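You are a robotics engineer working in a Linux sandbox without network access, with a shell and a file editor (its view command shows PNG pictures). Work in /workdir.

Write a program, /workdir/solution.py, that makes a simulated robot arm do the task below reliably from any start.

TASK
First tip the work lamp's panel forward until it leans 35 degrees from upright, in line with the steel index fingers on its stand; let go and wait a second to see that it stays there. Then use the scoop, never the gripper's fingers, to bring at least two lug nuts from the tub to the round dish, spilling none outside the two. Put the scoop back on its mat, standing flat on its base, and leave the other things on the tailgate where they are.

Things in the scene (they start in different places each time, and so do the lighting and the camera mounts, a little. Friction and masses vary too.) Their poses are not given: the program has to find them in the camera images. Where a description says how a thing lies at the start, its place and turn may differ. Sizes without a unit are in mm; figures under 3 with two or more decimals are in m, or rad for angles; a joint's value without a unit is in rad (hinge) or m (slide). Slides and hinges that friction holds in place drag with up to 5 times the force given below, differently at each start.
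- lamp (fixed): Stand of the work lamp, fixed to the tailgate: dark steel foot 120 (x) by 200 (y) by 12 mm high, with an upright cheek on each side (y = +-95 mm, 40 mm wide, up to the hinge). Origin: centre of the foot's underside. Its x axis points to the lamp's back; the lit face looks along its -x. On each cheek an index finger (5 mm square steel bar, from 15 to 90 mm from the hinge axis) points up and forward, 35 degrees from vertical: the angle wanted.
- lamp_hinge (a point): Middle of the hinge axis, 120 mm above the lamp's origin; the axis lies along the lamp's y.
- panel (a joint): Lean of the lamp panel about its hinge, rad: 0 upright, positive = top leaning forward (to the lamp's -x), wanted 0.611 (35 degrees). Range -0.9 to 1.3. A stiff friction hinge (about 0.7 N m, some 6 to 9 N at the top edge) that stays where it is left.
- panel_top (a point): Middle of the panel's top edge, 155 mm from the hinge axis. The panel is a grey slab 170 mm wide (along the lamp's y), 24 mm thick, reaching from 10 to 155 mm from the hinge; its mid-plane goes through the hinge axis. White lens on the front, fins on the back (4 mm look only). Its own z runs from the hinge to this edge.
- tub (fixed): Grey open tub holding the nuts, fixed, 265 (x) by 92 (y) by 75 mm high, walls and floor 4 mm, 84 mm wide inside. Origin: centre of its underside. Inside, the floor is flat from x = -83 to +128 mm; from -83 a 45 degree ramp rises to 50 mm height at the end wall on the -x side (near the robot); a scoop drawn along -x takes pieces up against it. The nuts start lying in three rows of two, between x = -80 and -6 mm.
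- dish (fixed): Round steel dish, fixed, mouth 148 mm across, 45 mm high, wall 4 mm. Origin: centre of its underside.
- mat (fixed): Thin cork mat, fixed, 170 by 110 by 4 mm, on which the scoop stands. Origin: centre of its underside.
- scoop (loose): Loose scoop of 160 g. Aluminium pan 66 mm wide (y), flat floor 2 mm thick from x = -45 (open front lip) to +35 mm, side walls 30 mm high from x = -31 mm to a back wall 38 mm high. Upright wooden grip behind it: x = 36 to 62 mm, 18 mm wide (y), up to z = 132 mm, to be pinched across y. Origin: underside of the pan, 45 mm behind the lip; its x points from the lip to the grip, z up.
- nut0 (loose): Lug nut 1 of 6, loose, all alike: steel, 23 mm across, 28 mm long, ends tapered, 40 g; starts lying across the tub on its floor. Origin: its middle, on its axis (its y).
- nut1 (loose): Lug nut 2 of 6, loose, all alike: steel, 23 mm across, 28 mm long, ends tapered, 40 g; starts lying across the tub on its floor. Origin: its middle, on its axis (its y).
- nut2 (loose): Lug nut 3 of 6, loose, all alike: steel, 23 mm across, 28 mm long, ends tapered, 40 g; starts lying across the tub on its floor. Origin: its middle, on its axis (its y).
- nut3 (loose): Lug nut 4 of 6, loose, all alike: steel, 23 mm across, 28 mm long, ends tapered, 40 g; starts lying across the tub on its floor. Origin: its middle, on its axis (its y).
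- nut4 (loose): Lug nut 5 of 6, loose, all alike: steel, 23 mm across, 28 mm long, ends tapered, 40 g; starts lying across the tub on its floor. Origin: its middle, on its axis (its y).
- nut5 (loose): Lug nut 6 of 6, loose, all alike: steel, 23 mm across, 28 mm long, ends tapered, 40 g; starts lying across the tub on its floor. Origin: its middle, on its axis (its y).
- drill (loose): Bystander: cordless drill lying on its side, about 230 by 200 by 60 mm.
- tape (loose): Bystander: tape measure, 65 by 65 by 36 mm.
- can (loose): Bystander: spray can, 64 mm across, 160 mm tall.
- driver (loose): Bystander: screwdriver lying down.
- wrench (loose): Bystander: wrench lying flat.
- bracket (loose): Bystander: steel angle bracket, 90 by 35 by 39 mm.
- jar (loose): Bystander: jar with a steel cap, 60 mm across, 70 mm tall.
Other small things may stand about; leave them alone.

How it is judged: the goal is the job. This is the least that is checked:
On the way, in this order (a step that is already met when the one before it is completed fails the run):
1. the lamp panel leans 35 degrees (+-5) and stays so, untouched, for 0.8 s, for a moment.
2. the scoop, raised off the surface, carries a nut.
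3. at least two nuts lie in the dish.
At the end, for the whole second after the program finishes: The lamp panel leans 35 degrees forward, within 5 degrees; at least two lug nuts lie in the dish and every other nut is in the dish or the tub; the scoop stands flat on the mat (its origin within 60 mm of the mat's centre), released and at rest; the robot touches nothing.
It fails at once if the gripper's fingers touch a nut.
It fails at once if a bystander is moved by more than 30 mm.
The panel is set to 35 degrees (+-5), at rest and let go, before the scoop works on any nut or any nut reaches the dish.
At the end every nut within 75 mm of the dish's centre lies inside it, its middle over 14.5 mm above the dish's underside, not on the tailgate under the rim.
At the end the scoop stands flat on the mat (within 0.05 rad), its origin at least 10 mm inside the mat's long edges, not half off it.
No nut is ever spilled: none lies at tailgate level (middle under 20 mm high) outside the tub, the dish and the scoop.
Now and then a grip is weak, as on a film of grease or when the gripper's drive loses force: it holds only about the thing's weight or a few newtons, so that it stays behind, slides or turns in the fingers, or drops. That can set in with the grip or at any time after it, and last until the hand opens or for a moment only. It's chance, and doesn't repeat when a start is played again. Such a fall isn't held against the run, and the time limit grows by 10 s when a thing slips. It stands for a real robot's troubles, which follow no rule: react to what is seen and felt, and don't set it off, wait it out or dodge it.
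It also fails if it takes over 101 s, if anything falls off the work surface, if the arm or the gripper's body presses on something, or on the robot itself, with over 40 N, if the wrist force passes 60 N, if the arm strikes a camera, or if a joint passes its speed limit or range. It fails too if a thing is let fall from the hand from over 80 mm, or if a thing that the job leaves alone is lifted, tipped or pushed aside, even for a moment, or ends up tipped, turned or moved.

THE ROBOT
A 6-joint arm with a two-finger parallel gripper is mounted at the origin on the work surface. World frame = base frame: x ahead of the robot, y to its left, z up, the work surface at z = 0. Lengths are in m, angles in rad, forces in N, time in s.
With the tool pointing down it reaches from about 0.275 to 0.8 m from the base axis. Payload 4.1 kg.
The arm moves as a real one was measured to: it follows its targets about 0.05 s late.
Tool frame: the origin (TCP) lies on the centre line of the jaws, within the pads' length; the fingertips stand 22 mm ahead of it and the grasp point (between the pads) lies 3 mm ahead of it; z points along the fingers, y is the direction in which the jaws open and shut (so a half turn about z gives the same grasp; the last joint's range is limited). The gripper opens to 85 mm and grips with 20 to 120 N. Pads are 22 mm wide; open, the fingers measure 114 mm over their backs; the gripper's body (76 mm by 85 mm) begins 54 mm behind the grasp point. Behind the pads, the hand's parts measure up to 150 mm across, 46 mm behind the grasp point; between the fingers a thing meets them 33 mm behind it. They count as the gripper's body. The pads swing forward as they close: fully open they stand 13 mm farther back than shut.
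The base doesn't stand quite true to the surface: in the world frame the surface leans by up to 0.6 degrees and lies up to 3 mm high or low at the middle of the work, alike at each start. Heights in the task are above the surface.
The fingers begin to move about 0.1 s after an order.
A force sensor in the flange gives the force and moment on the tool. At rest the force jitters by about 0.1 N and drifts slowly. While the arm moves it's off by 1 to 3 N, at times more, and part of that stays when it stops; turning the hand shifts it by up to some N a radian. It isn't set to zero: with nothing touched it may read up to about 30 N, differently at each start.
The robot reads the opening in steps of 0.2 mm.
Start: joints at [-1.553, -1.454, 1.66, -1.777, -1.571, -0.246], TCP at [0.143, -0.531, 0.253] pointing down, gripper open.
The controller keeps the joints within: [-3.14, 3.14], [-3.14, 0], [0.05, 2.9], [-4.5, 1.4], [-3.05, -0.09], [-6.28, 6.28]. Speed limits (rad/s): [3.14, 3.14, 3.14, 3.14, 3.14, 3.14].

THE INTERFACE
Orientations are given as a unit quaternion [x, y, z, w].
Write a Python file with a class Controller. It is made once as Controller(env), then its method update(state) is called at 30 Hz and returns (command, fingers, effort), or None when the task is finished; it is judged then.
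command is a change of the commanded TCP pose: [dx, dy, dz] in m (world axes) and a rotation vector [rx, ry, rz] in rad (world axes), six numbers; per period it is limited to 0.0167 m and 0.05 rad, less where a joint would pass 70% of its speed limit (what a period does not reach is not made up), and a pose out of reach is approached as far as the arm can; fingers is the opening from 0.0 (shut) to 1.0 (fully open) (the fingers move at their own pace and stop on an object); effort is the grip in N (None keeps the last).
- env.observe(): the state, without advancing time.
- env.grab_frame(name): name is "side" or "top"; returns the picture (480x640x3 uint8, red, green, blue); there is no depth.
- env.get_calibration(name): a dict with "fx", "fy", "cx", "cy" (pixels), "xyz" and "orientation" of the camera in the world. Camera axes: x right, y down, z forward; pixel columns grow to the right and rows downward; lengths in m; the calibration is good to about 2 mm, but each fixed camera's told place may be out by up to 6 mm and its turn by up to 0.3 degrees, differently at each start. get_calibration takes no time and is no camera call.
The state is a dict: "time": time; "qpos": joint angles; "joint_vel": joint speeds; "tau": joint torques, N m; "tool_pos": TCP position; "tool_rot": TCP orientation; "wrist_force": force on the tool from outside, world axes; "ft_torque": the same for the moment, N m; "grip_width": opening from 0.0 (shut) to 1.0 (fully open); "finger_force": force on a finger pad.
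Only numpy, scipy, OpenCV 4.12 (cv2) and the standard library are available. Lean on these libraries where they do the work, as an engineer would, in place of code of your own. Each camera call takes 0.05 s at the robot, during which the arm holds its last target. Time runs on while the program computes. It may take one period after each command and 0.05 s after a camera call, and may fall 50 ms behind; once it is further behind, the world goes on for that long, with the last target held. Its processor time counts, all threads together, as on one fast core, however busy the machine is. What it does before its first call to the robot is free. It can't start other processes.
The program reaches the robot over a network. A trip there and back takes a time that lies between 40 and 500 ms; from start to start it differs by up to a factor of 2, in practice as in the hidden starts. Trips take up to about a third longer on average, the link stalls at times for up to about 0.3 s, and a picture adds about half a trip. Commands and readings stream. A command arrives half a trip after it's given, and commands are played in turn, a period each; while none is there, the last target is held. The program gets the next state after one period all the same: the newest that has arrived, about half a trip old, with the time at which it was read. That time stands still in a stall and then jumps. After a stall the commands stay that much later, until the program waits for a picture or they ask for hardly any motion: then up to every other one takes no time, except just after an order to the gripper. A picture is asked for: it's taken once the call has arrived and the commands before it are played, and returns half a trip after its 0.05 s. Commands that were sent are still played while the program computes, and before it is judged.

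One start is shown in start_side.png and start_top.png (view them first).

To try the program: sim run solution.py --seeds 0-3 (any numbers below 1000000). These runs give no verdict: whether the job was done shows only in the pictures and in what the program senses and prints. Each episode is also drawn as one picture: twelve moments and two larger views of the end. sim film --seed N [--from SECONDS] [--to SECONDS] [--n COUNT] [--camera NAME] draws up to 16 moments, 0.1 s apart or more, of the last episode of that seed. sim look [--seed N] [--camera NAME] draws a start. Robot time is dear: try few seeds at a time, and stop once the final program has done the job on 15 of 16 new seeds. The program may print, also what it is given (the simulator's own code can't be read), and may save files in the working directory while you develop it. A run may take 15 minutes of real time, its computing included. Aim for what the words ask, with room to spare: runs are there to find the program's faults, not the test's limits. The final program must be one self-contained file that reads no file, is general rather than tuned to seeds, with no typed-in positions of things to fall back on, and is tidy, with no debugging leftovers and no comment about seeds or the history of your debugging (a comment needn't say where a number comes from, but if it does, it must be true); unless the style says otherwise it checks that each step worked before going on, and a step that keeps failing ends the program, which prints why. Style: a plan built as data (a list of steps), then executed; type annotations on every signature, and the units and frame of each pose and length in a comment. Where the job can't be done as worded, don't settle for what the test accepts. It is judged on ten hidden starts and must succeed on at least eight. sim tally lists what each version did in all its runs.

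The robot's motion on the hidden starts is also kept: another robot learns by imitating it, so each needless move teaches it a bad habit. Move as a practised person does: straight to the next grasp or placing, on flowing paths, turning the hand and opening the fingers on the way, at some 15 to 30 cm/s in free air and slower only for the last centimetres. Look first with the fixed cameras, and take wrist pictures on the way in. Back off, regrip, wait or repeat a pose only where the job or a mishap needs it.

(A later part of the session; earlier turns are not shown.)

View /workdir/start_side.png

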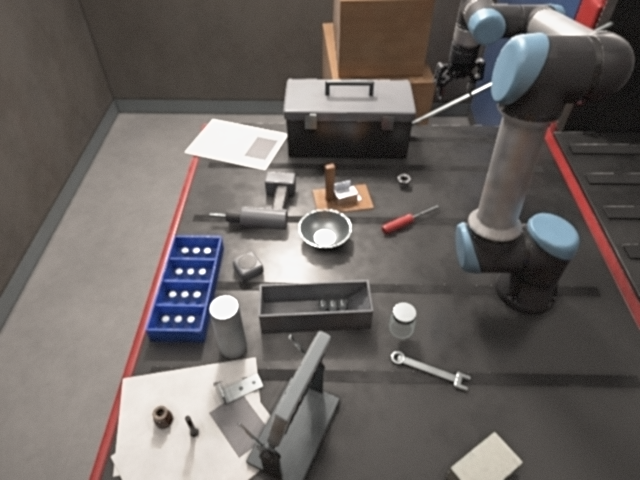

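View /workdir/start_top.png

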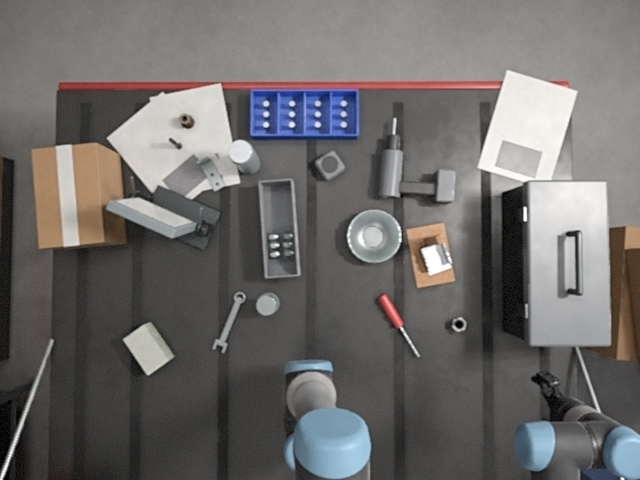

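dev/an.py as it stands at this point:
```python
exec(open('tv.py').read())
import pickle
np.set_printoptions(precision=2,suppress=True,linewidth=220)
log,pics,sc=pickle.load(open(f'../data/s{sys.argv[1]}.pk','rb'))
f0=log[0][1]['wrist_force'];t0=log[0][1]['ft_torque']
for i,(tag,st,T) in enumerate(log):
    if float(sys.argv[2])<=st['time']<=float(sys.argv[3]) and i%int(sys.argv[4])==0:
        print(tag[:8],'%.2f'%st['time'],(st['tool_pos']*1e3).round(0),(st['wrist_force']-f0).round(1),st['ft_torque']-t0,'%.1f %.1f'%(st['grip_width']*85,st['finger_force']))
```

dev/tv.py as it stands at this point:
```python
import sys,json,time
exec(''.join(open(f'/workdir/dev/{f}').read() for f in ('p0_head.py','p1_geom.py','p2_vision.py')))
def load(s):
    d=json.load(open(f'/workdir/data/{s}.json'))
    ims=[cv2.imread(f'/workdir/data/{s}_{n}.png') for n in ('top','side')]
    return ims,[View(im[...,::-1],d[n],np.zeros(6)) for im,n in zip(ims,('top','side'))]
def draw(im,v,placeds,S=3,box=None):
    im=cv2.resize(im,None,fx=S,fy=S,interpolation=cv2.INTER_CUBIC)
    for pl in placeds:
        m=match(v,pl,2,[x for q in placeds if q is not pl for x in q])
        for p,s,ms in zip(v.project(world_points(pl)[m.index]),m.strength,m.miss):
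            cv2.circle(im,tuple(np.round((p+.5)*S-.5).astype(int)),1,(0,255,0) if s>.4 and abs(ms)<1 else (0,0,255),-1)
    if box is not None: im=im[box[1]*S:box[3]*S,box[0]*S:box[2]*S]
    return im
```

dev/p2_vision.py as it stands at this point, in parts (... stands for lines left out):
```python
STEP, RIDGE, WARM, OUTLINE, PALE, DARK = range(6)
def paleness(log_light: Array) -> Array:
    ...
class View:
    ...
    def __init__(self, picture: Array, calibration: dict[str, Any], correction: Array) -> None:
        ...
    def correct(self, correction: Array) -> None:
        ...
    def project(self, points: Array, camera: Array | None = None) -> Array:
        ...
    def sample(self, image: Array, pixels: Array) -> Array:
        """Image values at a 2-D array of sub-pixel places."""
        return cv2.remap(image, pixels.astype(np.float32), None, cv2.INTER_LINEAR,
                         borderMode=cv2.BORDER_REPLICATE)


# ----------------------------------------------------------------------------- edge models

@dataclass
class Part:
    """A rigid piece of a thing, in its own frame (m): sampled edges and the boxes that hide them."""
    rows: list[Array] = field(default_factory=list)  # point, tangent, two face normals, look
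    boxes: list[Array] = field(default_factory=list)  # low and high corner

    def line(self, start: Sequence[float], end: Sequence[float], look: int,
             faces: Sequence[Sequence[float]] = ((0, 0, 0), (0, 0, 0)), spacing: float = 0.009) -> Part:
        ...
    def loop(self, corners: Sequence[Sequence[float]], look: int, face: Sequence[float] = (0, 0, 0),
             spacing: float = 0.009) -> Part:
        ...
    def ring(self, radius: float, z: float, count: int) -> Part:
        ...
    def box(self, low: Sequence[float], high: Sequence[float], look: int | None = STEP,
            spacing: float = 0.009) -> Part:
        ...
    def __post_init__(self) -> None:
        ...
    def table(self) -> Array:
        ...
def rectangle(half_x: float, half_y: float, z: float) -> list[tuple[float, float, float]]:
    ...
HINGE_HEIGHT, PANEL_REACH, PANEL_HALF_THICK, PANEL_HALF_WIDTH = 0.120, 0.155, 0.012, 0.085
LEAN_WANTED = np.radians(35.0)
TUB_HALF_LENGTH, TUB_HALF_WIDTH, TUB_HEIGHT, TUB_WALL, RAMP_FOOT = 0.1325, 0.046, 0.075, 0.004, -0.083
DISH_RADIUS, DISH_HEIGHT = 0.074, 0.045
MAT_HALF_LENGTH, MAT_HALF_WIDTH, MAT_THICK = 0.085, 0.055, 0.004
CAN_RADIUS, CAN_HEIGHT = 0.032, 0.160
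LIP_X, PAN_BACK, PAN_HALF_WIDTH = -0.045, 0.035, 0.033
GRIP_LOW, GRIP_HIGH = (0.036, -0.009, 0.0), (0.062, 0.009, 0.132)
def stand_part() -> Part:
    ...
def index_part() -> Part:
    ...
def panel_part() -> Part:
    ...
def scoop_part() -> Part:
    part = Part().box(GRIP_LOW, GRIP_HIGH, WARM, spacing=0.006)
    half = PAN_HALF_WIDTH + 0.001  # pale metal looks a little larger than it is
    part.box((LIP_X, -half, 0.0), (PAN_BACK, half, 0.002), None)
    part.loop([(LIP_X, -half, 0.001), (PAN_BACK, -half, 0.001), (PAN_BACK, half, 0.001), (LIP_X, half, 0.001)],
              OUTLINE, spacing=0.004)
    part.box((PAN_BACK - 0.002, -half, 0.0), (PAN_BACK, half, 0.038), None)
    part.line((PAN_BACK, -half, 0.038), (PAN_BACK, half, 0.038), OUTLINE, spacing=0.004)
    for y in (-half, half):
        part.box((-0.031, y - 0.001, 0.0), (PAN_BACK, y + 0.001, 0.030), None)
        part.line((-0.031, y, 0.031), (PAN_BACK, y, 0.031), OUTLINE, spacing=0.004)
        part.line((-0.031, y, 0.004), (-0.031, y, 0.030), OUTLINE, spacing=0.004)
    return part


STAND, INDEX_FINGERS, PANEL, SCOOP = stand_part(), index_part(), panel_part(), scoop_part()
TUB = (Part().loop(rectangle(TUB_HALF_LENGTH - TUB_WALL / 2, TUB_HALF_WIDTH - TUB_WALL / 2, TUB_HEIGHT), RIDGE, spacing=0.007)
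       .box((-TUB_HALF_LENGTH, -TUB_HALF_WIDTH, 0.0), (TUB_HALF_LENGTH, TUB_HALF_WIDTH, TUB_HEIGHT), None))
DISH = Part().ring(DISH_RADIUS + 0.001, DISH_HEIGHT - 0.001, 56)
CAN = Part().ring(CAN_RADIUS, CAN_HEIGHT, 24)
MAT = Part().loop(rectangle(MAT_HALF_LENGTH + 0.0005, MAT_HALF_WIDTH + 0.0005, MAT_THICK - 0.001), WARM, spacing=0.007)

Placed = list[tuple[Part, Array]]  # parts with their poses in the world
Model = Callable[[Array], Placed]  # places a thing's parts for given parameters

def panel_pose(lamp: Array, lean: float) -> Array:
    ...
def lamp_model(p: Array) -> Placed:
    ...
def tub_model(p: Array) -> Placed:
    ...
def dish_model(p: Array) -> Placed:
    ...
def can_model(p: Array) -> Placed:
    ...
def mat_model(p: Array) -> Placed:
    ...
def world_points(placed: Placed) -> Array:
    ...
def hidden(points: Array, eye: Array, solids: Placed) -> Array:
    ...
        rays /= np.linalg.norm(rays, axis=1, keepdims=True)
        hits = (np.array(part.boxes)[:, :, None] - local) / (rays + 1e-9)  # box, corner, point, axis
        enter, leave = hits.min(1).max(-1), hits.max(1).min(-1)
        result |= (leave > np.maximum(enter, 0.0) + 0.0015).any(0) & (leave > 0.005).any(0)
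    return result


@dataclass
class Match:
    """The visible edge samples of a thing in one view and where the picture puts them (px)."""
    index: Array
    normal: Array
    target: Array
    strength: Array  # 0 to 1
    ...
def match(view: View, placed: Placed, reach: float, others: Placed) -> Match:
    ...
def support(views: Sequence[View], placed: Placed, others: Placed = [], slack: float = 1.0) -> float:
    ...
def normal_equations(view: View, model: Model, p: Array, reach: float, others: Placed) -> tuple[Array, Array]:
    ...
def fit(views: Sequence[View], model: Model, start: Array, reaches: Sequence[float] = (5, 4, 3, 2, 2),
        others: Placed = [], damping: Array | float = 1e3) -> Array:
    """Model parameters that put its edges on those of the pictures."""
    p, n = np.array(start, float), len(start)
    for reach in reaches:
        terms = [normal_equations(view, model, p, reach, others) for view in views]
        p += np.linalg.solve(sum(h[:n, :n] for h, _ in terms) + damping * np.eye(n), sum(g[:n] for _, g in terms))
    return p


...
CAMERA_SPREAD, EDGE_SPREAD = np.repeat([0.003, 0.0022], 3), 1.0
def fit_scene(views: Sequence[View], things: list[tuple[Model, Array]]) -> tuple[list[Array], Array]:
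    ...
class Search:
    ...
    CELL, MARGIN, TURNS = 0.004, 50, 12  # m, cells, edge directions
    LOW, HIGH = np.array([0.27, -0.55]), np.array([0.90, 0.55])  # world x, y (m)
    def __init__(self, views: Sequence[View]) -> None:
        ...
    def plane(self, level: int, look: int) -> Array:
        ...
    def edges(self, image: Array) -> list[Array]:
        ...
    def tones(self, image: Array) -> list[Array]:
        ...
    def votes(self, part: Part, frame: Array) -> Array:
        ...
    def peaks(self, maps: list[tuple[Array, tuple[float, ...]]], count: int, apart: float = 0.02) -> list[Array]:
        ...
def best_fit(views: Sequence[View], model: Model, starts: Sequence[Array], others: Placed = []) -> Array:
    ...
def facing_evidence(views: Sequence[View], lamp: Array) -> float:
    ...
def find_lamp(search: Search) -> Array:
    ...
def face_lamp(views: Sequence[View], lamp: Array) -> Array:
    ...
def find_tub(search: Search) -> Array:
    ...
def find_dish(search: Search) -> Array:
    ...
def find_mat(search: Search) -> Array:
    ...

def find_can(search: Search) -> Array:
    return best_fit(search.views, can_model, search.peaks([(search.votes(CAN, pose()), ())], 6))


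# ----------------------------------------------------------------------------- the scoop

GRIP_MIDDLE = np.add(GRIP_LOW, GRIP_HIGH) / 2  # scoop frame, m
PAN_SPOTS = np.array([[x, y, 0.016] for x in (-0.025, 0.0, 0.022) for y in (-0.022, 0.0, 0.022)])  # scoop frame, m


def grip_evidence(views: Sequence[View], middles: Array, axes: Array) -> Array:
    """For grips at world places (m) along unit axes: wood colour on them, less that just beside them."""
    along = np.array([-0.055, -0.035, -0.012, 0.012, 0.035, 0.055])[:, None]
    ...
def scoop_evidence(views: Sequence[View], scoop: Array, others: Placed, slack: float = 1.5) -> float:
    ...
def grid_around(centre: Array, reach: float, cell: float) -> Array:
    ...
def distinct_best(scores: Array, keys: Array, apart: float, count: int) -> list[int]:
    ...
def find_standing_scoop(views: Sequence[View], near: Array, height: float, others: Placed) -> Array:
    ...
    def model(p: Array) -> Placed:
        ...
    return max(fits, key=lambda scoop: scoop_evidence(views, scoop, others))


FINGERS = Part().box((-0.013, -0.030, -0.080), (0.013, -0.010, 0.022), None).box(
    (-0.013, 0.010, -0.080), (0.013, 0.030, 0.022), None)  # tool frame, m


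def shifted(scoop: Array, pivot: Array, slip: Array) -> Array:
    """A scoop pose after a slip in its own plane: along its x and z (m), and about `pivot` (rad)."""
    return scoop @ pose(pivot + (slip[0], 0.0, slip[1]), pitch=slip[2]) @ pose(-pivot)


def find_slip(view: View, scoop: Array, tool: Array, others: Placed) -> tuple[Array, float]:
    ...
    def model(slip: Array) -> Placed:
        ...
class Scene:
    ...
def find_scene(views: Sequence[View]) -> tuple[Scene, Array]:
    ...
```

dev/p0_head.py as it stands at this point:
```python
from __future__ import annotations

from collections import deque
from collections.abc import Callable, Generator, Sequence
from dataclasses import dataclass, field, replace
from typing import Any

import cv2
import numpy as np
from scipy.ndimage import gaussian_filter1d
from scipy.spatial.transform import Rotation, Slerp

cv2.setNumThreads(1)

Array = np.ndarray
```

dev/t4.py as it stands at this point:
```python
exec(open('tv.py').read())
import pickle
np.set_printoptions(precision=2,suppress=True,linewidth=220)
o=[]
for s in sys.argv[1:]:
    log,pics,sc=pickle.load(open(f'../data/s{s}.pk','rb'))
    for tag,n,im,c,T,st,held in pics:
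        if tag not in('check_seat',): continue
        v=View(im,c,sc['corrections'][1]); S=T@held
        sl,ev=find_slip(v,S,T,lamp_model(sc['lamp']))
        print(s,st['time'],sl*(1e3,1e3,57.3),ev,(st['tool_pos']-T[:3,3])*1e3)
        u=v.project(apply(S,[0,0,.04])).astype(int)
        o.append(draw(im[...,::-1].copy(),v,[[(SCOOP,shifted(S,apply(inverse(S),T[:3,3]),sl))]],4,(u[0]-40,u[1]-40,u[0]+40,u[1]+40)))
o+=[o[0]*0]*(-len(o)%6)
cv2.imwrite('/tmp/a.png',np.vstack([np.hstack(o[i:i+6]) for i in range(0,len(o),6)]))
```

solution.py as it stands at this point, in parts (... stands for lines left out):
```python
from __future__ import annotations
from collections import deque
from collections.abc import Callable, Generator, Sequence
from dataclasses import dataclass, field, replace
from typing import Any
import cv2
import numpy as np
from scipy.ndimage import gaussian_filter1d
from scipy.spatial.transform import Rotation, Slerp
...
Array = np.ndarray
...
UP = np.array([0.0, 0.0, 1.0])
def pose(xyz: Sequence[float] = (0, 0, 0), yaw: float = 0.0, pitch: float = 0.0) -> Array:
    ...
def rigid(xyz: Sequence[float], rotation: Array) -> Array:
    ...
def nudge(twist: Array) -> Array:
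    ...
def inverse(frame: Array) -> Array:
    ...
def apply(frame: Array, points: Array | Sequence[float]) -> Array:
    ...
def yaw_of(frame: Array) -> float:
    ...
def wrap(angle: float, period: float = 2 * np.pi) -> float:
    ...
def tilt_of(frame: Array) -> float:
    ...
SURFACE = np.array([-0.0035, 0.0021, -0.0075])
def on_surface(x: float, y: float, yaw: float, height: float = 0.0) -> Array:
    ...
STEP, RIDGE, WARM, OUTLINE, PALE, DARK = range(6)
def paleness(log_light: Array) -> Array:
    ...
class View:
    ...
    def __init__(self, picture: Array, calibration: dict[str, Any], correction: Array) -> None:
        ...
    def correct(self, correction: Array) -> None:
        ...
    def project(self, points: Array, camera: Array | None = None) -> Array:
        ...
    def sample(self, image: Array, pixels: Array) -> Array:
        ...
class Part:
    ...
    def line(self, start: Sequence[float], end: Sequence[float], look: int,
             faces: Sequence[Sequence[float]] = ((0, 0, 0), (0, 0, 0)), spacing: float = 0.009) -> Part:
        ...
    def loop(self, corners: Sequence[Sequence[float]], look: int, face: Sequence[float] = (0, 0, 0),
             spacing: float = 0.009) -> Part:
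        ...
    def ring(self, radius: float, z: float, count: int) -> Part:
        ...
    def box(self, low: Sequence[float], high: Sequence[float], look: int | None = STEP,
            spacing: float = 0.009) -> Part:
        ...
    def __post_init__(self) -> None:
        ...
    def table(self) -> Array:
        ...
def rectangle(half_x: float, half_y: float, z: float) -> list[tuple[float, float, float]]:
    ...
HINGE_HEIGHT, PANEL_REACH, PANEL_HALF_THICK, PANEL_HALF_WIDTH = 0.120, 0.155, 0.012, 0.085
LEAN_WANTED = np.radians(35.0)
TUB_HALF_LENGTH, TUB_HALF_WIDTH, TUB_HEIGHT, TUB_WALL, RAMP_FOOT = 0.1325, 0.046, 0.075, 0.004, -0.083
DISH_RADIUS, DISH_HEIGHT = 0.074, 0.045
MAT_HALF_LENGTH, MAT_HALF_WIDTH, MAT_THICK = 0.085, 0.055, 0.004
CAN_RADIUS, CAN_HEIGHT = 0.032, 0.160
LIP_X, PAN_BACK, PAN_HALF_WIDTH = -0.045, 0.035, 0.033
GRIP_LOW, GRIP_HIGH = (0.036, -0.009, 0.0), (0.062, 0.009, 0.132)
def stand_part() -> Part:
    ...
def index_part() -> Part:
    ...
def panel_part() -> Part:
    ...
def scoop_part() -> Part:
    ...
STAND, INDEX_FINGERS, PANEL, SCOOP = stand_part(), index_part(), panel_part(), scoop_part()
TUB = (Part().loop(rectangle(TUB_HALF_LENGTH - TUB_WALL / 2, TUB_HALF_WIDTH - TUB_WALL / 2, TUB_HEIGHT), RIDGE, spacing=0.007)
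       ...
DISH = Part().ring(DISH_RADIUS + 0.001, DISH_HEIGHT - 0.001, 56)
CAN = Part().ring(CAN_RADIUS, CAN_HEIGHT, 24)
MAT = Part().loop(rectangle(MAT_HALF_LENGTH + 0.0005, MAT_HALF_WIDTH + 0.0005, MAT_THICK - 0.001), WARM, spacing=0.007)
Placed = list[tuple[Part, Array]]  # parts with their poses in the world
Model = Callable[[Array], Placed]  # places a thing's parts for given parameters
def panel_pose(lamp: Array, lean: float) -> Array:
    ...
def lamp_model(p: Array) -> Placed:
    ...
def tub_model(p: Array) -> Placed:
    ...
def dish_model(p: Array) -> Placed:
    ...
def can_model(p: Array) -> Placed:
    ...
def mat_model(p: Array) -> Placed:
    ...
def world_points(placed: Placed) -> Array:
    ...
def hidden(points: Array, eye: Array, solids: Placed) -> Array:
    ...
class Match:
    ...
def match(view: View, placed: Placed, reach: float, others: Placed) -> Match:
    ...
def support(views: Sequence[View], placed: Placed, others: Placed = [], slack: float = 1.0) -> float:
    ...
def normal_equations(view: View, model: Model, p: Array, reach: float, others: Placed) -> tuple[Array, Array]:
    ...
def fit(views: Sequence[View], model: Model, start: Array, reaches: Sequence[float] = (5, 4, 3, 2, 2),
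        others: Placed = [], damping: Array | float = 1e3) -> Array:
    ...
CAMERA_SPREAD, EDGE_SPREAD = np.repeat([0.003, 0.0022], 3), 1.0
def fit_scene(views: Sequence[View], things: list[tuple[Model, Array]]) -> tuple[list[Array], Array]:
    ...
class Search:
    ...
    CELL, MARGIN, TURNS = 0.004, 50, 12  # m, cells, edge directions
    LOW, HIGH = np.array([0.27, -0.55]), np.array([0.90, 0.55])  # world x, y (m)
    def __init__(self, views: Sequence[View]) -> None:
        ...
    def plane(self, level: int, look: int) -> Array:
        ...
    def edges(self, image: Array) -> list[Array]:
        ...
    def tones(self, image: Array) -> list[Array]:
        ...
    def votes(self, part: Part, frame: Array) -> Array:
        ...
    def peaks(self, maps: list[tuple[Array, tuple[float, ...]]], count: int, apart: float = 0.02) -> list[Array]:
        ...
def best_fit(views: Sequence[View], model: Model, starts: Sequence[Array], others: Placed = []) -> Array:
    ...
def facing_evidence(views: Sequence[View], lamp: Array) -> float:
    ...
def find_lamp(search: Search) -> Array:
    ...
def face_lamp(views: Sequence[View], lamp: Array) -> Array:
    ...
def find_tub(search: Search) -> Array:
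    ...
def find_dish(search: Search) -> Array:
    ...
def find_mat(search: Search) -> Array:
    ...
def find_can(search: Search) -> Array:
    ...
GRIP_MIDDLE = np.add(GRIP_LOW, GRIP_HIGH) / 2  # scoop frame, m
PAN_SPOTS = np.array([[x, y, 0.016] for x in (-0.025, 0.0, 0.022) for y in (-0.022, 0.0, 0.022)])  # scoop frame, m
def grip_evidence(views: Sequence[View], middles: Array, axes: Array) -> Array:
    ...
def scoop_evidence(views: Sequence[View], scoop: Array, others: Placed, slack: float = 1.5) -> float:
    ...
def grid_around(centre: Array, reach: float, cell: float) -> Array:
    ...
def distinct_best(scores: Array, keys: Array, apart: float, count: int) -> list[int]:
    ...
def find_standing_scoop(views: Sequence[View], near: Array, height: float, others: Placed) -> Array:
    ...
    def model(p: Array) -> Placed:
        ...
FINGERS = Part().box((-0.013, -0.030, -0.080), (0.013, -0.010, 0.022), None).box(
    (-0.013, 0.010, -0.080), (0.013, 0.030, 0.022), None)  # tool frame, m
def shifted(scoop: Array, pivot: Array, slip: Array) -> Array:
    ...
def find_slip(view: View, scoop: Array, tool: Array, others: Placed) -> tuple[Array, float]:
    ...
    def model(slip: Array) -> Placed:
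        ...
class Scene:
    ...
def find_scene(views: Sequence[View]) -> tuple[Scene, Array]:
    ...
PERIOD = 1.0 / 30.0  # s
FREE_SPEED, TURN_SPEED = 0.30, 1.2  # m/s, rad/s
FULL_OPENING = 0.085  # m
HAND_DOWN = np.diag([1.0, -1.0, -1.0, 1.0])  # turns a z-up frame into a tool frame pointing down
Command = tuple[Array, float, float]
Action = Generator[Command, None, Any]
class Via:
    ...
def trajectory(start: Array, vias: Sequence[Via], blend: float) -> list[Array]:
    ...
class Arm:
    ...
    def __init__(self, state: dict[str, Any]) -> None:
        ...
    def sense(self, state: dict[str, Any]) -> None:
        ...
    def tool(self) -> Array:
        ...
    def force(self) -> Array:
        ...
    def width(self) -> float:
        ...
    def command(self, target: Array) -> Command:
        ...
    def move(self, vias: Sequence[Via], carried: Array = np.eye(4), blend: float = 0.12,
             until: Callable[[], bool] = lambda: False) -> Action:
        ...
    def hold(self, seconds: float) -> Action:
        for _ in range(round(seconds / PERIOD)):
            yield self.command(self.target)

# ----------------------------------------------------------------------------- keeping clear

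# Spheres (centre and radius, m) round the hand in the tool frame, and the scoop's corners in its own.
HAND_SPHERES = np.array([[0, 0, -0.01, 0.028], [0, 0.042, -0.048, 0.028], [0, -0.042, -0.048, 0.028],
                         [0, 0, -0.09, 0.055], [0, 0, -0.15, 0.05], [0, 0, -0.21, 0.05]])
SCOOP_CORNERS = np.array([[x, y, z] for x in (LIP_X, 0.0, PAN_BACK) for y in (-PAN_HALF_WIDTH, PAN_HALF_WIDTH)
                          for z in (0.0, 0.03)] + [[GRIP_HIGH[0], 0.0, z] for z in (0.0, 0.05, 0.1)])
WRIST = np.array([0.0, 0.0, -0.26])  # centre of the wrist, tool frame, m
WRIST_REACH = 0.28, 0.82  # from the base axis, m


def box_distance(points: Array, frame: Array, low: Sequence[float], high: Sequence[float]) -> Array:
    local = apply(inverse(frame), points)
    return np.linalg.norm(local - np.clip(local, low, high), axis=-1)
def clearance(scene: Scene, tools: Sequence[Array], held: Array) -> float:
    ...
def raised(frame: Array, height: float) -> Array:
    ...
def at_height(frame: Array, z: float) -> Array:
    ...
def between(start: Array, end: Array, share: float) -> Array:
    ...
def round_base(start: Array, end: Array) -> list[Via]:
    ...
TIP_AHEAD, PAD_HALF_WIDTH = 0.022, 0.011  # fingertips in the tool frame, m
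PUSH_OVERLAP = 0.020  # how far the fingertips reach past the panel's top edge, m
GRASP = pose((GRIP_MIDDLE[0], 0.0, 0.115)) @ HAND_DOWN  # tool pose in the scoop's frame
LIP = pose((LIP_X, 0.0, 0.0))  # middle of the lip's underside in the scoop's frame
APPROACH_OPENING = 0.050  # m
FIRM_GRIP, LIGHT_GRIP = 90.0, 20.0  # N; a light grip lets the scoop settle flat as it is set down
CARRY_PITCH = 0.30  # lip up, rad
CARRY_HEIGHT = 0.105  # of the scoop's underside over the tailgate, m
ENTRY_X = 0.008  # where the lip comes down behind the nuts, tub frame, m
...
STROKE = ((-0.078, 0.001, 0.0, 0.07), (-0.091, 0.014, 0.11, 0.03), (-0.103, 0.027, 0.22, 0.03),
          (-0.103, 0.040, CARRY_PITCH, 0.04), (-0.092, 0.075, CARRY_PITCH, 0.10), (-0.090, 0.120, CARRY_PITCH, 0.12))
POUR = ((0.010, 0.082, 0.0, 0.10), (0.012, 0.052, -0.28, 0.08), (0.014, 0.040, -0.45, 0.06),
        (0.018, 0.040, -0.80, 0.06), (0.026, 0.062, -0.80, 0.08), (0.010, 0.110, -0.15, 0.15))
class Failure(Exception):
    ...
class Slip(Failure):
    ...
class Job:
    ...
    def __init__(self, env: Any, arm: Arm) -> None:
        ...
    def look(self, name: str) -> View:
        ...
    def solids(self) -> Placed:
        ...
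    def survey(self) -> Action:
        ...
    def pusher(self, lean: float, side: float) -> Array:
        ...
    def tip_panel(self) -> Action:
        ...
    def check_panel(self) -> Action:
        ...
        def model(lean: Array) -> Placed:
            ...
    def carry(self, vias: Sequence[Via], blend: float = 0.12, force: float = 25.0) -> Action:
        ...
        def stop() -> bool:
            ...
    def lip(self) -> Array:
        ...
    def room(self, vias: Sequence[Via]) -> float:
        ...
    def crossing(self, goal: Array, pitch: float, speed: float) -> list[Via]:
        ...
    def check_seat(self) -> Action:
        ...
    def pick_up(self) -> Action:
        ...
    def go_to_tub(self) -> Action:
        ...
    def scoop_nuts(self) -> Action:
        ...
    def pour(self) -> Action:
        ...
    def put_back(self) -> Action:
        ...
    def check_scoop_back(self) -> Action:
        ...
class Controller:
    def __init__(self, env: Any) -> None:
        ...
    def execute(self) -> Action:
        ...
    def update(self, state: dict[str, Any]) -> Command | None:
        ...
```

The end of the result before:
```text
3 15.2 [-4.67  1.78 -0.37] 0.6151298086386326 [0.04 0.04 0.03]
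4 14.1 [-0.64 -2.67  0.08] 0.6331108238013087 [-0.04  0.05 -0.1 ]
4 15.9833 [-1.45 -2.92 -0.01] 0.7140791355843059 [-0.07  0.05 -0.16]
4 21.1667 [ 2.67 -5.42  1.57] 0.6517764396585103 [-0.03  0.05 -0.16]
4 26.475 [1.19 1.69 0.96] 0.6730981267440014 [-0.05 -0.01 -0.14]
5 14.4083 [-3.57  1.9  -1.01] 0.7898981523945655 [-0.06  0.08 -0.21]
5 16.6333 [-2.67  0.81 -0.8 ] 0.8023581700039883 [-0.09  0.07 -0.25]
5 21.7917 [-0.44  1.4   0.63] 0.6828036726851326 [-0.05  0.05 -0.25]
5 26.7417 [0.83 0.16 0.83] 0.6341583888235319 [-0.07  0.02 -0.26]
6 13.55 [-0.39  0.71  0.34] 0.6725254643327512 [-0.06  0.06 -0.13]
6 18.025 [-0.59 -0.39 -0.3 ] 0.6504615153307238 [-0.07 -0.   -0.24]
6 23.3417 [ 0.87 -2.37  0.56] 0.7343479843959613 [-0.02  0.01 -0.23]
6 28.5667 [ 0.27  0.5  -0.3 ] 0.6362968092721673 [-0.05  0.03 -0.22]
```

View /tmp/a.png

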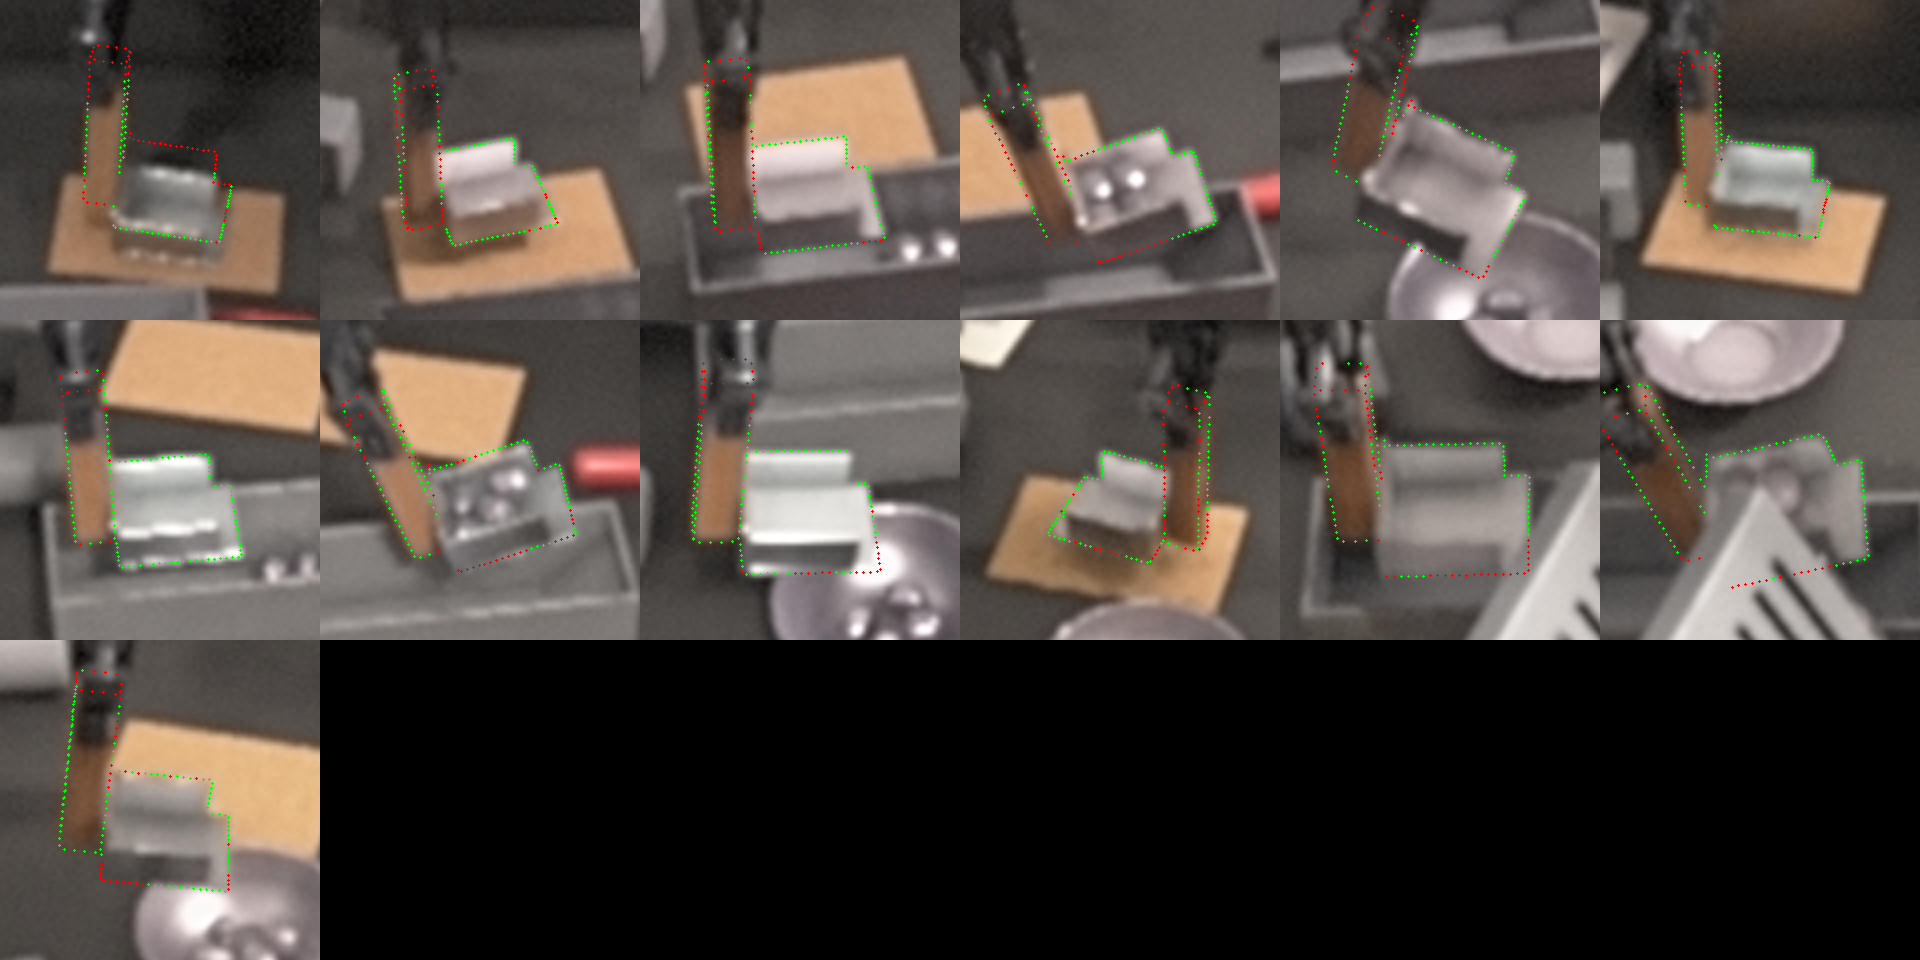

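```bash
cd /workdir/dev; python3 - <<'E'
s=open('p2_vision.py').read()
a=s.index("def shifted("); b=s.index("@dataclass\nclass Scene")
s=s[:a]+'''PINCH = np.array([GRIP_MIDDLE[0], 0.0, 0.115])  # where the fingers hold the grip, scoop frame, m


def shifted(scoop: Array, slip: Array) -> Array:
    """A scoop pose after a slip in its own plane: along its x and z (m), and about the pinch (rad)."""
    return scoop @ pose(PINCH + (slip[0], 0.0, slip[1]), pitch=slip[2]) @ pose(-PINCH)


def find_slip(view: View, scoop: Array, others: Placed) -> tuple[Array, float]:
    """How the scoop has slipped from its expected world pose, and the evidence for that."""
    def model(slip: Array) -> Placed:
        return [(SCOOP, shifted(scoop, slip))]

    def evidence(slip: Array, slack: float = 1.5) -> float:
        return scoop_evidence([view], shifted(scoop, slip), others, slack)

    slips = np.stack(np.meshgrid(np.arange(-0.021, 0.022, 0.003), np.arange(-0.04, 0.011, 0.01),
                                 np.arange(-0.9, 0.91, 0.05)), -1).reshape(-1, 3)
    axes = np.c_[np.sin(slips[:, 2]), np.zeros(len(slips)), np.cos(slips[:, 2])]
    middles = PINCH + slips[:, [0, 0, 1]] * (1, 0, 1) + axes * (GRIP_MIDDLE - PINCH)[2]
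    scores = grip_evidence([view], apply(scoop, middles), axes @ scoop[:3, :3].T)
    lines = [np.zeros(3), *slips[distinct_best(scores, slips * (1, 0, 0.1), 0.007, 2)]]
    starts = [np.array([x - np.sin(pitch) * (drop + z), -drop, pitch])
              for x, z, pitch in lines for drop in np.arange(-0.007, 0.043, 0.007)]
    starts = [np.zeros(3)] + sorted(starts, key=lambda slip: -evidence(slip, 2.5))[:3]
    fits = [fit([view], model, start, (5, 4, 3, 3), others) for start in starts]
    scores = [evidence(slip) for slip in fits]
    best = int(np.argmax(np.add(scores, (0.03, 0.0, 0.0, 0.0))))
    return fits[best], scores[best]


def find_fallen_scoop(views: Sequence[View], near: Array, mat: Array, others: Placed) -> Array | None:
    """World pose of the scoop, lying any way up near world x, y (m)."""
    places = grid_around(near, 0.22, 0.006)
    cells = np.stack([np.c_[places, np.full(len(places), z)] for z in np.arange(0.005, 0.15, 0.006)])
    masked = []
    for view in views:  # the mat has the grip's colour, so it counts neither for nor against
        outline = view.project(apply(on_surface(*mat), rectangle(MAT_HALF_LENGTH + 0.006, MAT_HALF_WIDTH + 0.006, 0.002)))
        masked.append(copy(view))
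        masked[-1].wood = view.wood * cv2.fillConvexPoly(np.ones_like(view.wood), np.int32(outline.round()), 0.4)
    wood = np.prod([view.sample(view.wood, view.project(cells)) for view in masked], axis=0)
    middles = cells[wood > 0.25]
    if len(middles) == 0:
        return None
    middles = middles[::1 + len(middles) // 200]
    rise, turn = (np.arange(150) + 0.5) / 150, np.arange(150) * np.pi * (3 - np.sqrt(5))  # evenly over a hemisphere
    axes = np.c_[np.sqrt(1 - rise ** 2) * np.cos(turn), np.sqrt(1 - rise ** 2) * np.sin(turn), rise]
    middles, axes = np.repeat(middles, len(axes), axis=0), np.tile(axes, (len(middles), 1))
    starts = []
    for i in distinct_best(grip_evidence(masked, middles, axes), np.c_[middles, 0.06 * axes], 0.016, 5):
        for axis in (axes[i], -axes[i]):
            grip = pose(middles[i], np.arctan2(axis[1], axis[0]), np.arccos(axis[2]))
            starts += [grip @ pose(yaw=roll) @ pose(-GRIP_MIDDLE) for roll in np.arange(0.0, 6.2, 0.35)]
    starts = [start for start in starts if apply(start, SCOOP_CORNERS)[:, 2].min() > -0.03]
    starts.sort(key=lambda start: -scoop_evidence(views, start, others, slack=3.0))
    fits = []
    for start in starts[:12]:
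        def model(twist: Array, start: Array = start) -> Placed:
            return [(SCOOP, start @ pose(GRIP_MIDDLE) @ nudge(twist) @ pose(-GRIP_MIDDLE))]

        twist = fit(views, model, np.zeros(6), (8, 6, 5, 4, 3, 3), others, np.repeat([1e4, 1e2], 3))
        fits.append(model(twist)[0][1])
    fits = [scoop for scoop in fits if apply(scoop, SCOOP_CORNERS)[:, 2].min() > -0.012]
    return max(fits, key=lambda scoop: scoop_evidence(views, scoop, others), default=None)


# ----------------------------------------------------------------------------- the nuts

def rectified(view: View, frame: Array, xs: Array, ys: Array, others: Placed) -> tuple[Array, Array]:
    """Log brightness over a grid (m) in the x-y plane of a world pose, and which cells are in sight."""
    points = apply(frame, np.stack(np.meshgrid(xs, ys, [0.0]), -1)[:, :, 0])
    seen = ~hidden(points.reshape(-1, 3), view.camera[:3, 3], others).reshape(points.shape[:2])
    seen = cv2.erode(seen.astype(np.uint8), np.ones((5, 5), np.uint8)) > 0
    return np.log(view.sample(view.light, view.project(points))), seen


def pan_texture(view: View, scoop: Array, others: Placed) -> float | None:
    """Contrast along the pan, which is smooth unless nuts lie in it; None if it is out of sight."""
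    light, seen = rectified(view, scoop @ pose((0.0, 0.0, 0.02)), np.arange(-0.024, 0.025, 0.002),
                            np.arange(-0.024, 0.025, 0.002), others + [(SCOOP, scoop)])
    detail = gaussian_filter1d(light, 1.0, axis=1) - gaussian_filter1d(light, 4.0, axis=1)
    return float(np.sqrt(np.mean(detail[seen] ** 2))) if seen.mean() > 0.4 else None


def nuts_in_dish(empty: View, view: View, dish: Array, others: Placed) -> float | None:
    """Rough count of the nuts, from the area that differs from the empty dish; None if out of sight."""
    steps = np.arange(-0.06, 0.061, 0.002)
    frame = on_surface(*dish, 0.0, 0.016)
    (before, _), (now, seen) = (rectified(v, frame, steps, steps, others) for v in (empty, view))
    radius = np.hypot(*np.meshgrid(steps, steps))
    if seen[radius < 0.035].mean() < 0.85:
        return None
    change = cv2.GaussianBlur(now - before, (0, 0), 1.0) - cv2.GaussianBlur(now - before, (0, 0), 3.5)
    busy = cv2.GaussianBlur(np.abs(change), (0, 0), 2.0)
    inside = seen & (radius < 0.048)
    global DBG; DBG=(now,busy*inside)
    return float((busy[inside] > max(0.02, 0.4 * busy[inside].max())).sum() * 0.002 ** 2 / NUT_PATCH)


NUT_PATCH = 0.001


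'''+s[b:]
s=s.replace("GRIP_MIDDLE = np","""SCOOP_CORNERS = np.array([[x, y, z] for x in (LIP_X, 0.0, PAN_BACK) for y in (-PAN_HALF_WIDTH, PAN_HALF_WIDTH)
                          for z in (0.0, 0.03)] + [[GRIP_HIGH[0], 0.0, z] for z in (0.0, 0.05, 0.1)])  # scoop frame, m
GRIP_MIDDLE = np""",1)
s=s.replace("damping * np.eye(n)","np.eye(n) * damping")
a=s.index("TUB = (Part()"); b=s.index("DISH = Part")
s=s[:a].replace("STAND, INDEX_FINGERS, PANEL, SCOOP = stand_part(), index_part(), panel_part(), scoop_part()",'''def tub_part() -> Part:
    x, y = TUB_HALF_LENGTH - TUB_WALL, TUB_HALF_WIDTH - TUB_WALL
    part = Part().loop(rectangle(x + TUB_WALL / 2, y + TUB_WALL / 2, TUB_HEIGHT), RIDGE, spacing=0.007)
    for low_x, low_y in ((-TUB_HALF_LENGTH, -TUB_HALF_WIDTH), (x, -TUB_HALF_WIDTH)):
        part.box((low_x, low_y, 0.0), (low_x + TUB_WALL, TUB_HALF_WIDTH, TUB_HEIGHT), None)
    for low_y in (-TUB_HALF_WIDTH, y):
        part.box((-x, low_y, 0.0), (x, low_y + TUB_WALL, TUB_HEIGHT), None)
    return part


STAND, INDEX_FINGERS, PANEL, TUB, SCOOP = stand_part(), index_part(), panel_part(), tub_part(), scoop_part()''')+s[b:]
open('p2_vision.py','w').write(s)
s=open('p0_head.py').read().replace("from dataclasses import dataclass, field, replace","from copy import copy\nfrom dataclasses import dataclass, field");open('p0_head.py','w').write(s)
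E
cat > t4.py <<'E'
exec(open('tv.py').read())
import pickle
np.set_printoptions(precision=1,suppress=True,linewidth=220)
o=[];d=[]
for s in sys.argv[1:]:
    log,pics,sc=pickle.load(open(f'../data/s{s}.pk','rb'))
    first={p[1]:View(p[2],p[3],sc['corrections'][int(p[1]=='side')]) for p in pics[:2]}
    r=[]
    for tag,n,im,c,T,st,held in pics[3:]:
        v=View(im,c,sc['corrections'][int(n=='side')]); S=T@held; oth=lamp_model(sc['lamp'])+tub_model(sc['tub'])+[(FINGERS,T)]
        DBG=None
        cnt=nuts_in_dish(first[n],v,sc['dish'],oth+[(SCOOP,S)]); x=''
        if DBG is not None:
            a=np.hstack([np.exp(DBG[0]),DBG[1]*2000]).clip(0,255).astype(np.uint8); a=cv2.resize(a,None,fx=2,fy=2); cv2.putText(a,f'{s} {n} {cnt:.1f}',(2,12),0,.45,255); d.append(a)
        if n=='side' and st['grip_width']<.4:
            t=time.process_time(); sl,ev=find_slip(v,S,oth); pt=pan_texture(v,shifted(S,sl),oth)
            x=f"{sl*(1e3,1e3,57.3)} ev {ev:.2f} pan {pt and round(pt,3)} t {time.process_time()-t:.2f}"
        r.append(f"{st['time']:.0f}{n[0]} {x} n={cnt and round(cnt,1)}")
    print(s,' | '.join(r))
d+=[d[0]*0]*(-len(d)%7)
cv2.imwrite('/tmp/a.png',np.vstack([np.hstack(d[i:i+7]) for i in range(0,len(d),7)]))
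E
python3 t4.py 3 4 5 6; python3 an.py 5 29.8 31.4 2; python3 an.py 5 17 21.5 4
```

View /tmp/a.png

```text
3 15s [ -4.1 -20.2   0.2] ev 0.73 pan 0.027 t 0.11 n=None
4 14s [-0.6 -2.7  0.1] ev 0.63 pan 0.01 t 0.11 n=1.4 | 16s [-1.4 -2.9 -0. ] ev 0.71 pan 0.01 t 0.11 n=0.9 | 21s [ 2.7 -5.4  1.6] ev 0.65 pan 0.097 t 0.12 n=0.9 | 26s [1.2 1.7 1. ] ev 0.67 pan 0.033 t 0.12 n=2.1 | 32t  n=2.0 | 32s  n=2.0
5 14s [-3.6  1.9 -1. ] ev 0.79 pan 0.014 t 0.12 n=0.0 | 17s [-2.7  0.8 -0.8] ev 0.80 pan 0.014 t 0.11 n=0.0 | 22s [-0.4  1.4  0.6] ev 0.68 pan 0.075 t 0.12 n=0.0 | 27s [0.8 0.2 0.8] ev 0.63 pan 0.005 t 0.13 n=2.2 | 32t  n=2.1 | 32s  n=2.3
6 14s [-0.4  0.7  0.3] ev 0.67 pan 0.017 t 0.13 n=0.2 | 18s [-0.6 -0.4 -0.3] ev 0.65 pan 0.013 t 0.11 n=0.6 | 23s [ 0.9 -2.4  0.6] ev 0.73 pan 0.058 t 0.11 n=0.6 | 29s [ 0.3  0.5 -0.3] ev 0.64 pan 0.015 t 0.13 n=1.8 | 33t  n=1.7 | 33s  n=1.5
put_back 29.82 [ 589. -391.  131.] [-2.2 -3.  -1.6] [-0.18  0.07  0.46] 16.9 97.7
put_back 29.89 [ 589. -391.  131.] [-2.4 -3.1 -1.6] [-0.17  0.07  0.46] 16.9 97.7
put_back 29.97 [ 589. -391.  131.] [-2.2 -3.3 -1.8] [-0.17  0.06  0.45] 16.9 97.7
put_back 30.03 [ 589. -391.  130.] [-2.3 -3.3 -1.4] [-0.16  0.05  0.44] 16.9 97.7
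put_back 30.09 [ 589. -391.  128.] [-2.3 -2.3 -1.4] [-0.15  0.05  0.43] 16.9 97.7
put_back 30.17 [ 589. -391.  126.] [-2.  -3.3 -2.1] [-0.19  0.04  0.43] 16.9 97.7
put_back 30.23 [ 589. -391.  124.] [-2.4 -2.8 -1.5] [-0.17  0.05  0.45] 16.9 97.7
put_back 30.29 [ 589. -391.  123.] [-2.1 -2.4 -1.5] [-0.16  0.05  0.44] 16.9 97.7
put_back 30.36 [ 589. -391.  121.] [-2.4 -2.6 -1.9] [-0.17  0.04  0.43] 16.9 97.7
put_back 30.43 [ 589. -391.  120.] [-0.8 -2.   2.9] [0.02 0.02 0.39] 16.9 98.2
put_back 30.50 [ 589. -391.  120.] [-1.6 -1.7  3.9] [0.23 0.35 0.35] 16.9 98.2
put_back 30.57 [ 589. -391.  120.] [-1.5 -1.3  3.7] [0.23 0.38 0.35] 16.9 98.2
put_back 30.63 [ 589. -391.  120.] [-1.8 -1.5  3.3] [0.22 0.38 0.35] 16.9 98.2
put_back 30.70 [ 589. -391.  120.] [-2.  -2.2  0.2] [-0.08  0.08  0.43] 18.3 0.1
put_back 30.77 [ 589. -391.  120.] [-1.9 -2.7  0.5] [-0.14  0.06  0.43] 27.5 0.0
put_back 30.83 [ 589. -391.  120.] [-2.  -2.8  0.5] [-0.16  0.06  0.43] 37.4 0.0
put_back 30.90 [ 589. -391.  120.] [-1.9 -2.8  0.2] [-0.15  0.06  0.43] 47.3 0.0
put_back 30.97 [ 589. -391.  120.] [-1.9 -2.6  0.1] [-0.16  0.06  0.43] 50.1 0.0
put_back 31.02 [ 589. -391.  120.] [-1.6 -2.9  0.3] [-0.15  0.06  0.43] 50.1 0.0
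put_back 31.10 [ 589. -391.  120.] [-2.2 -2.6 -0.2] [-0.15  0.06  0.43] 50.1 0.0
put_back 31.17 [ 589. -391.  121.] [-2.1 -3.  -0. ] [-0.16  0.06  0.44] 50.1 0.0
put_back 31.23 [ 589. -391.  123.] [-2.4 -3.7 -0.9] [-0.19  0.09  0.45] 50.1 0.0
put_back 31.29 [ 589. -391.  127.] [-2.1 -3.3 -0.7] [-0.2   0.08  0.45] 50.1 0.0
put_back 31.37 [ 589. -391.  136.] [-1.1 -4.  -0.8] [-0.19  0.06  0.44] 50.1 0.0
scoop_nu 17.06 [ 624. -115.  201.] [-2.  -4.2 -0.9] [-0.25  0.04  0.61] 16.9 87.7
scoop_nu 17.19 [ 624. -115.  191.] [-1.6 -4.  -1.9] [-0.21  0.03  0.57] 16.9 87.7
scoop_nu 17.32 [ 624. -115.  175.] [-2.6 -4.2 -0.9] [-0.22  0.03  0.59] 16.9 87.7
scoop_nu 17.46 [ 624. -115.  159.] [-2.4 -4.  -1.8] [-0.22  0.02  0.57] 16.9 87.7
scoop_nu 17.59 [ 624. -115.  143.] [-2.6 -4.4 -2. ] [-0.22  0.03  0.59] 16.9 87.7
scoop_nu 17.71 [ 623. -115.  133.] [-2.1 -4.1 -3.1] [-0.22  0.03  0.59] 16.9 87.7
scoop_nu 17.86 [ 623. -115.  125.] [-2.3 -4.7 -2.7] [-0.25  0.01  0.58] 16.9 87.7
scoop_nu 17.98 [ 621. -115.  121.] [-1.5 -3.7 -2.6] [-0.21 -0.04  0.58] 16.9 87.7
scoop_nu 18.12 [ 615. -116.  119.] [-1.6 -4.1 -2. ] [-0.22 -0.02  0.59] 16.9 87.7
scoop_nu 18.25 [ 607. -117.  118.] [-1.8 -4.  -2.7] [-0.24 -0.02  0.57] 16.9 87.7
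scoop_nu 18.39 [ 597. -119.  118.] [-1.7 -3.9 -1.9] [-0.21 -0.15  0.59] 16.9 87.7
scoop_nu 18.52 [ 588. -120.  118.] [-0.7 -4.3 -2.9] [-0.21 -0.2   0.58] 16.9 87.6
scoop_nu 18.65 [ 579. -121.  118.] [-1.4 -4.2 -2.9] [-0.21 -0.3   0.62] 16.9 87.5
scoop_nu 18.78 [ 570. -122.  118.] [-1.5 -3.9 -3. ] [-0.19 -0.08  0.58] 16.9 87.6
scoop_nu 18.93 [ 560. -124.  118.] [-1.6 -3.7 -3.8] [-0.23 -0.23  0.59] 16.9 87.6
scoop_nu 19.06 [ 551. -125.  118.] [-2.1 -3.8 -3.4] [-0.28 -0.16  0.6 ] 16.9 87.5
scoop_nu 19.19 [ 542. -126.  118.] [-2.2 -3.7 -4.2] [-0.18 -0.24  0.58] 16.9 87.5
scoop_nu 19.32 [ 539. -127.  119.] [-1.6 -4.  -4.3] [-0.22 -0.26  0.59] 16.9 87.5
scoop_nu 19.46 [ 538. -127.  119.] [-0.9 -4.2 -4.4] [-0.19 -0.39  0.6 ] 16.9 87.5
scoop_nu 19.59 [ 538. -127.  120.] [-1.  -3.8 -3.7] [-0.14 -0.43  0.6 ] 16.9 87.6
scoop_nu 19.72 [ 538. -127.  120.] [-0.9 -3.8 -4. ] [-0.14 -0.5   0.62] 16.9 87.6
scoop_nu 19.86 [ 538. -127.  120.] [-1.3 -4.  -3.8] [-0.11 -0.58  0.63] 16.9 87.6
scoop_nu 19.99 [ 537. -127.  121.] [-0.7 -4.5 -3.7] [-0.09 -0.66  0.64] 16.9 87.6
scoop_nu 20.12 [ 537. -127.  121.] [-1.  -3.9 -3.9] [-0.05 -0.76  0.65] 16.9 87.6
scoop_nu 20.25 [ 537. -127.  121.] [-0.6 -3.9 -3.5] [-0.04 -0.79  0.66] 16.9 87.6
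scoop_nu 20.39 [ 537. -127.  121.] [-0.3 -4.  -3.3] [-0.01 -0.81  0.67] 16.9 87.6
scoop_nu 20.52 [ 539. -127.  122.] [ 0.  -3.7 -3.5] [-0.   -1.01  0.68] 16.9 87.6
scoop_nu 20.66 [ 541. -126.  124.] [-0.2 -4.2 -3.4] [ 0.06 -1.1   0.7 ] 16.9 87.6
scoop_nu 20.79 [ 544. -126.  129.] [ 0.1 -4.  -4.3] [ 0.06 -1.16  0.71] 16.9 87.6
scoop_nu 20.93 [ 548. -125.  140.] [ 0.2 -4.3 -3.1] [ 0.04 -1.01  0.72] 16.9 87.6
scoop_nu 21.06 [ 552. -125.  153.] [-0.2 -4.6 -2.8] [ 0.01 -0.99  0.72] 16.9 94.9
scoop_nu 21.19 [ 554. -124.  168.] [ 0.5 -4.2 -2.5] [ 0.03 -1.04  0.73] 16.9 95.1
scoop_nu 21.32 [ 555. -124.  183.] [ 2.  -3.2 -2.2] [ 0.04 -0.99  0.7 ] 16.9 95.1
scoop_nu 21.46 [ 556. -124.  198.] [ 0.6 -3.8 -2.4] [ 0.05 -0.96  0.71] 16.9 95.1
```

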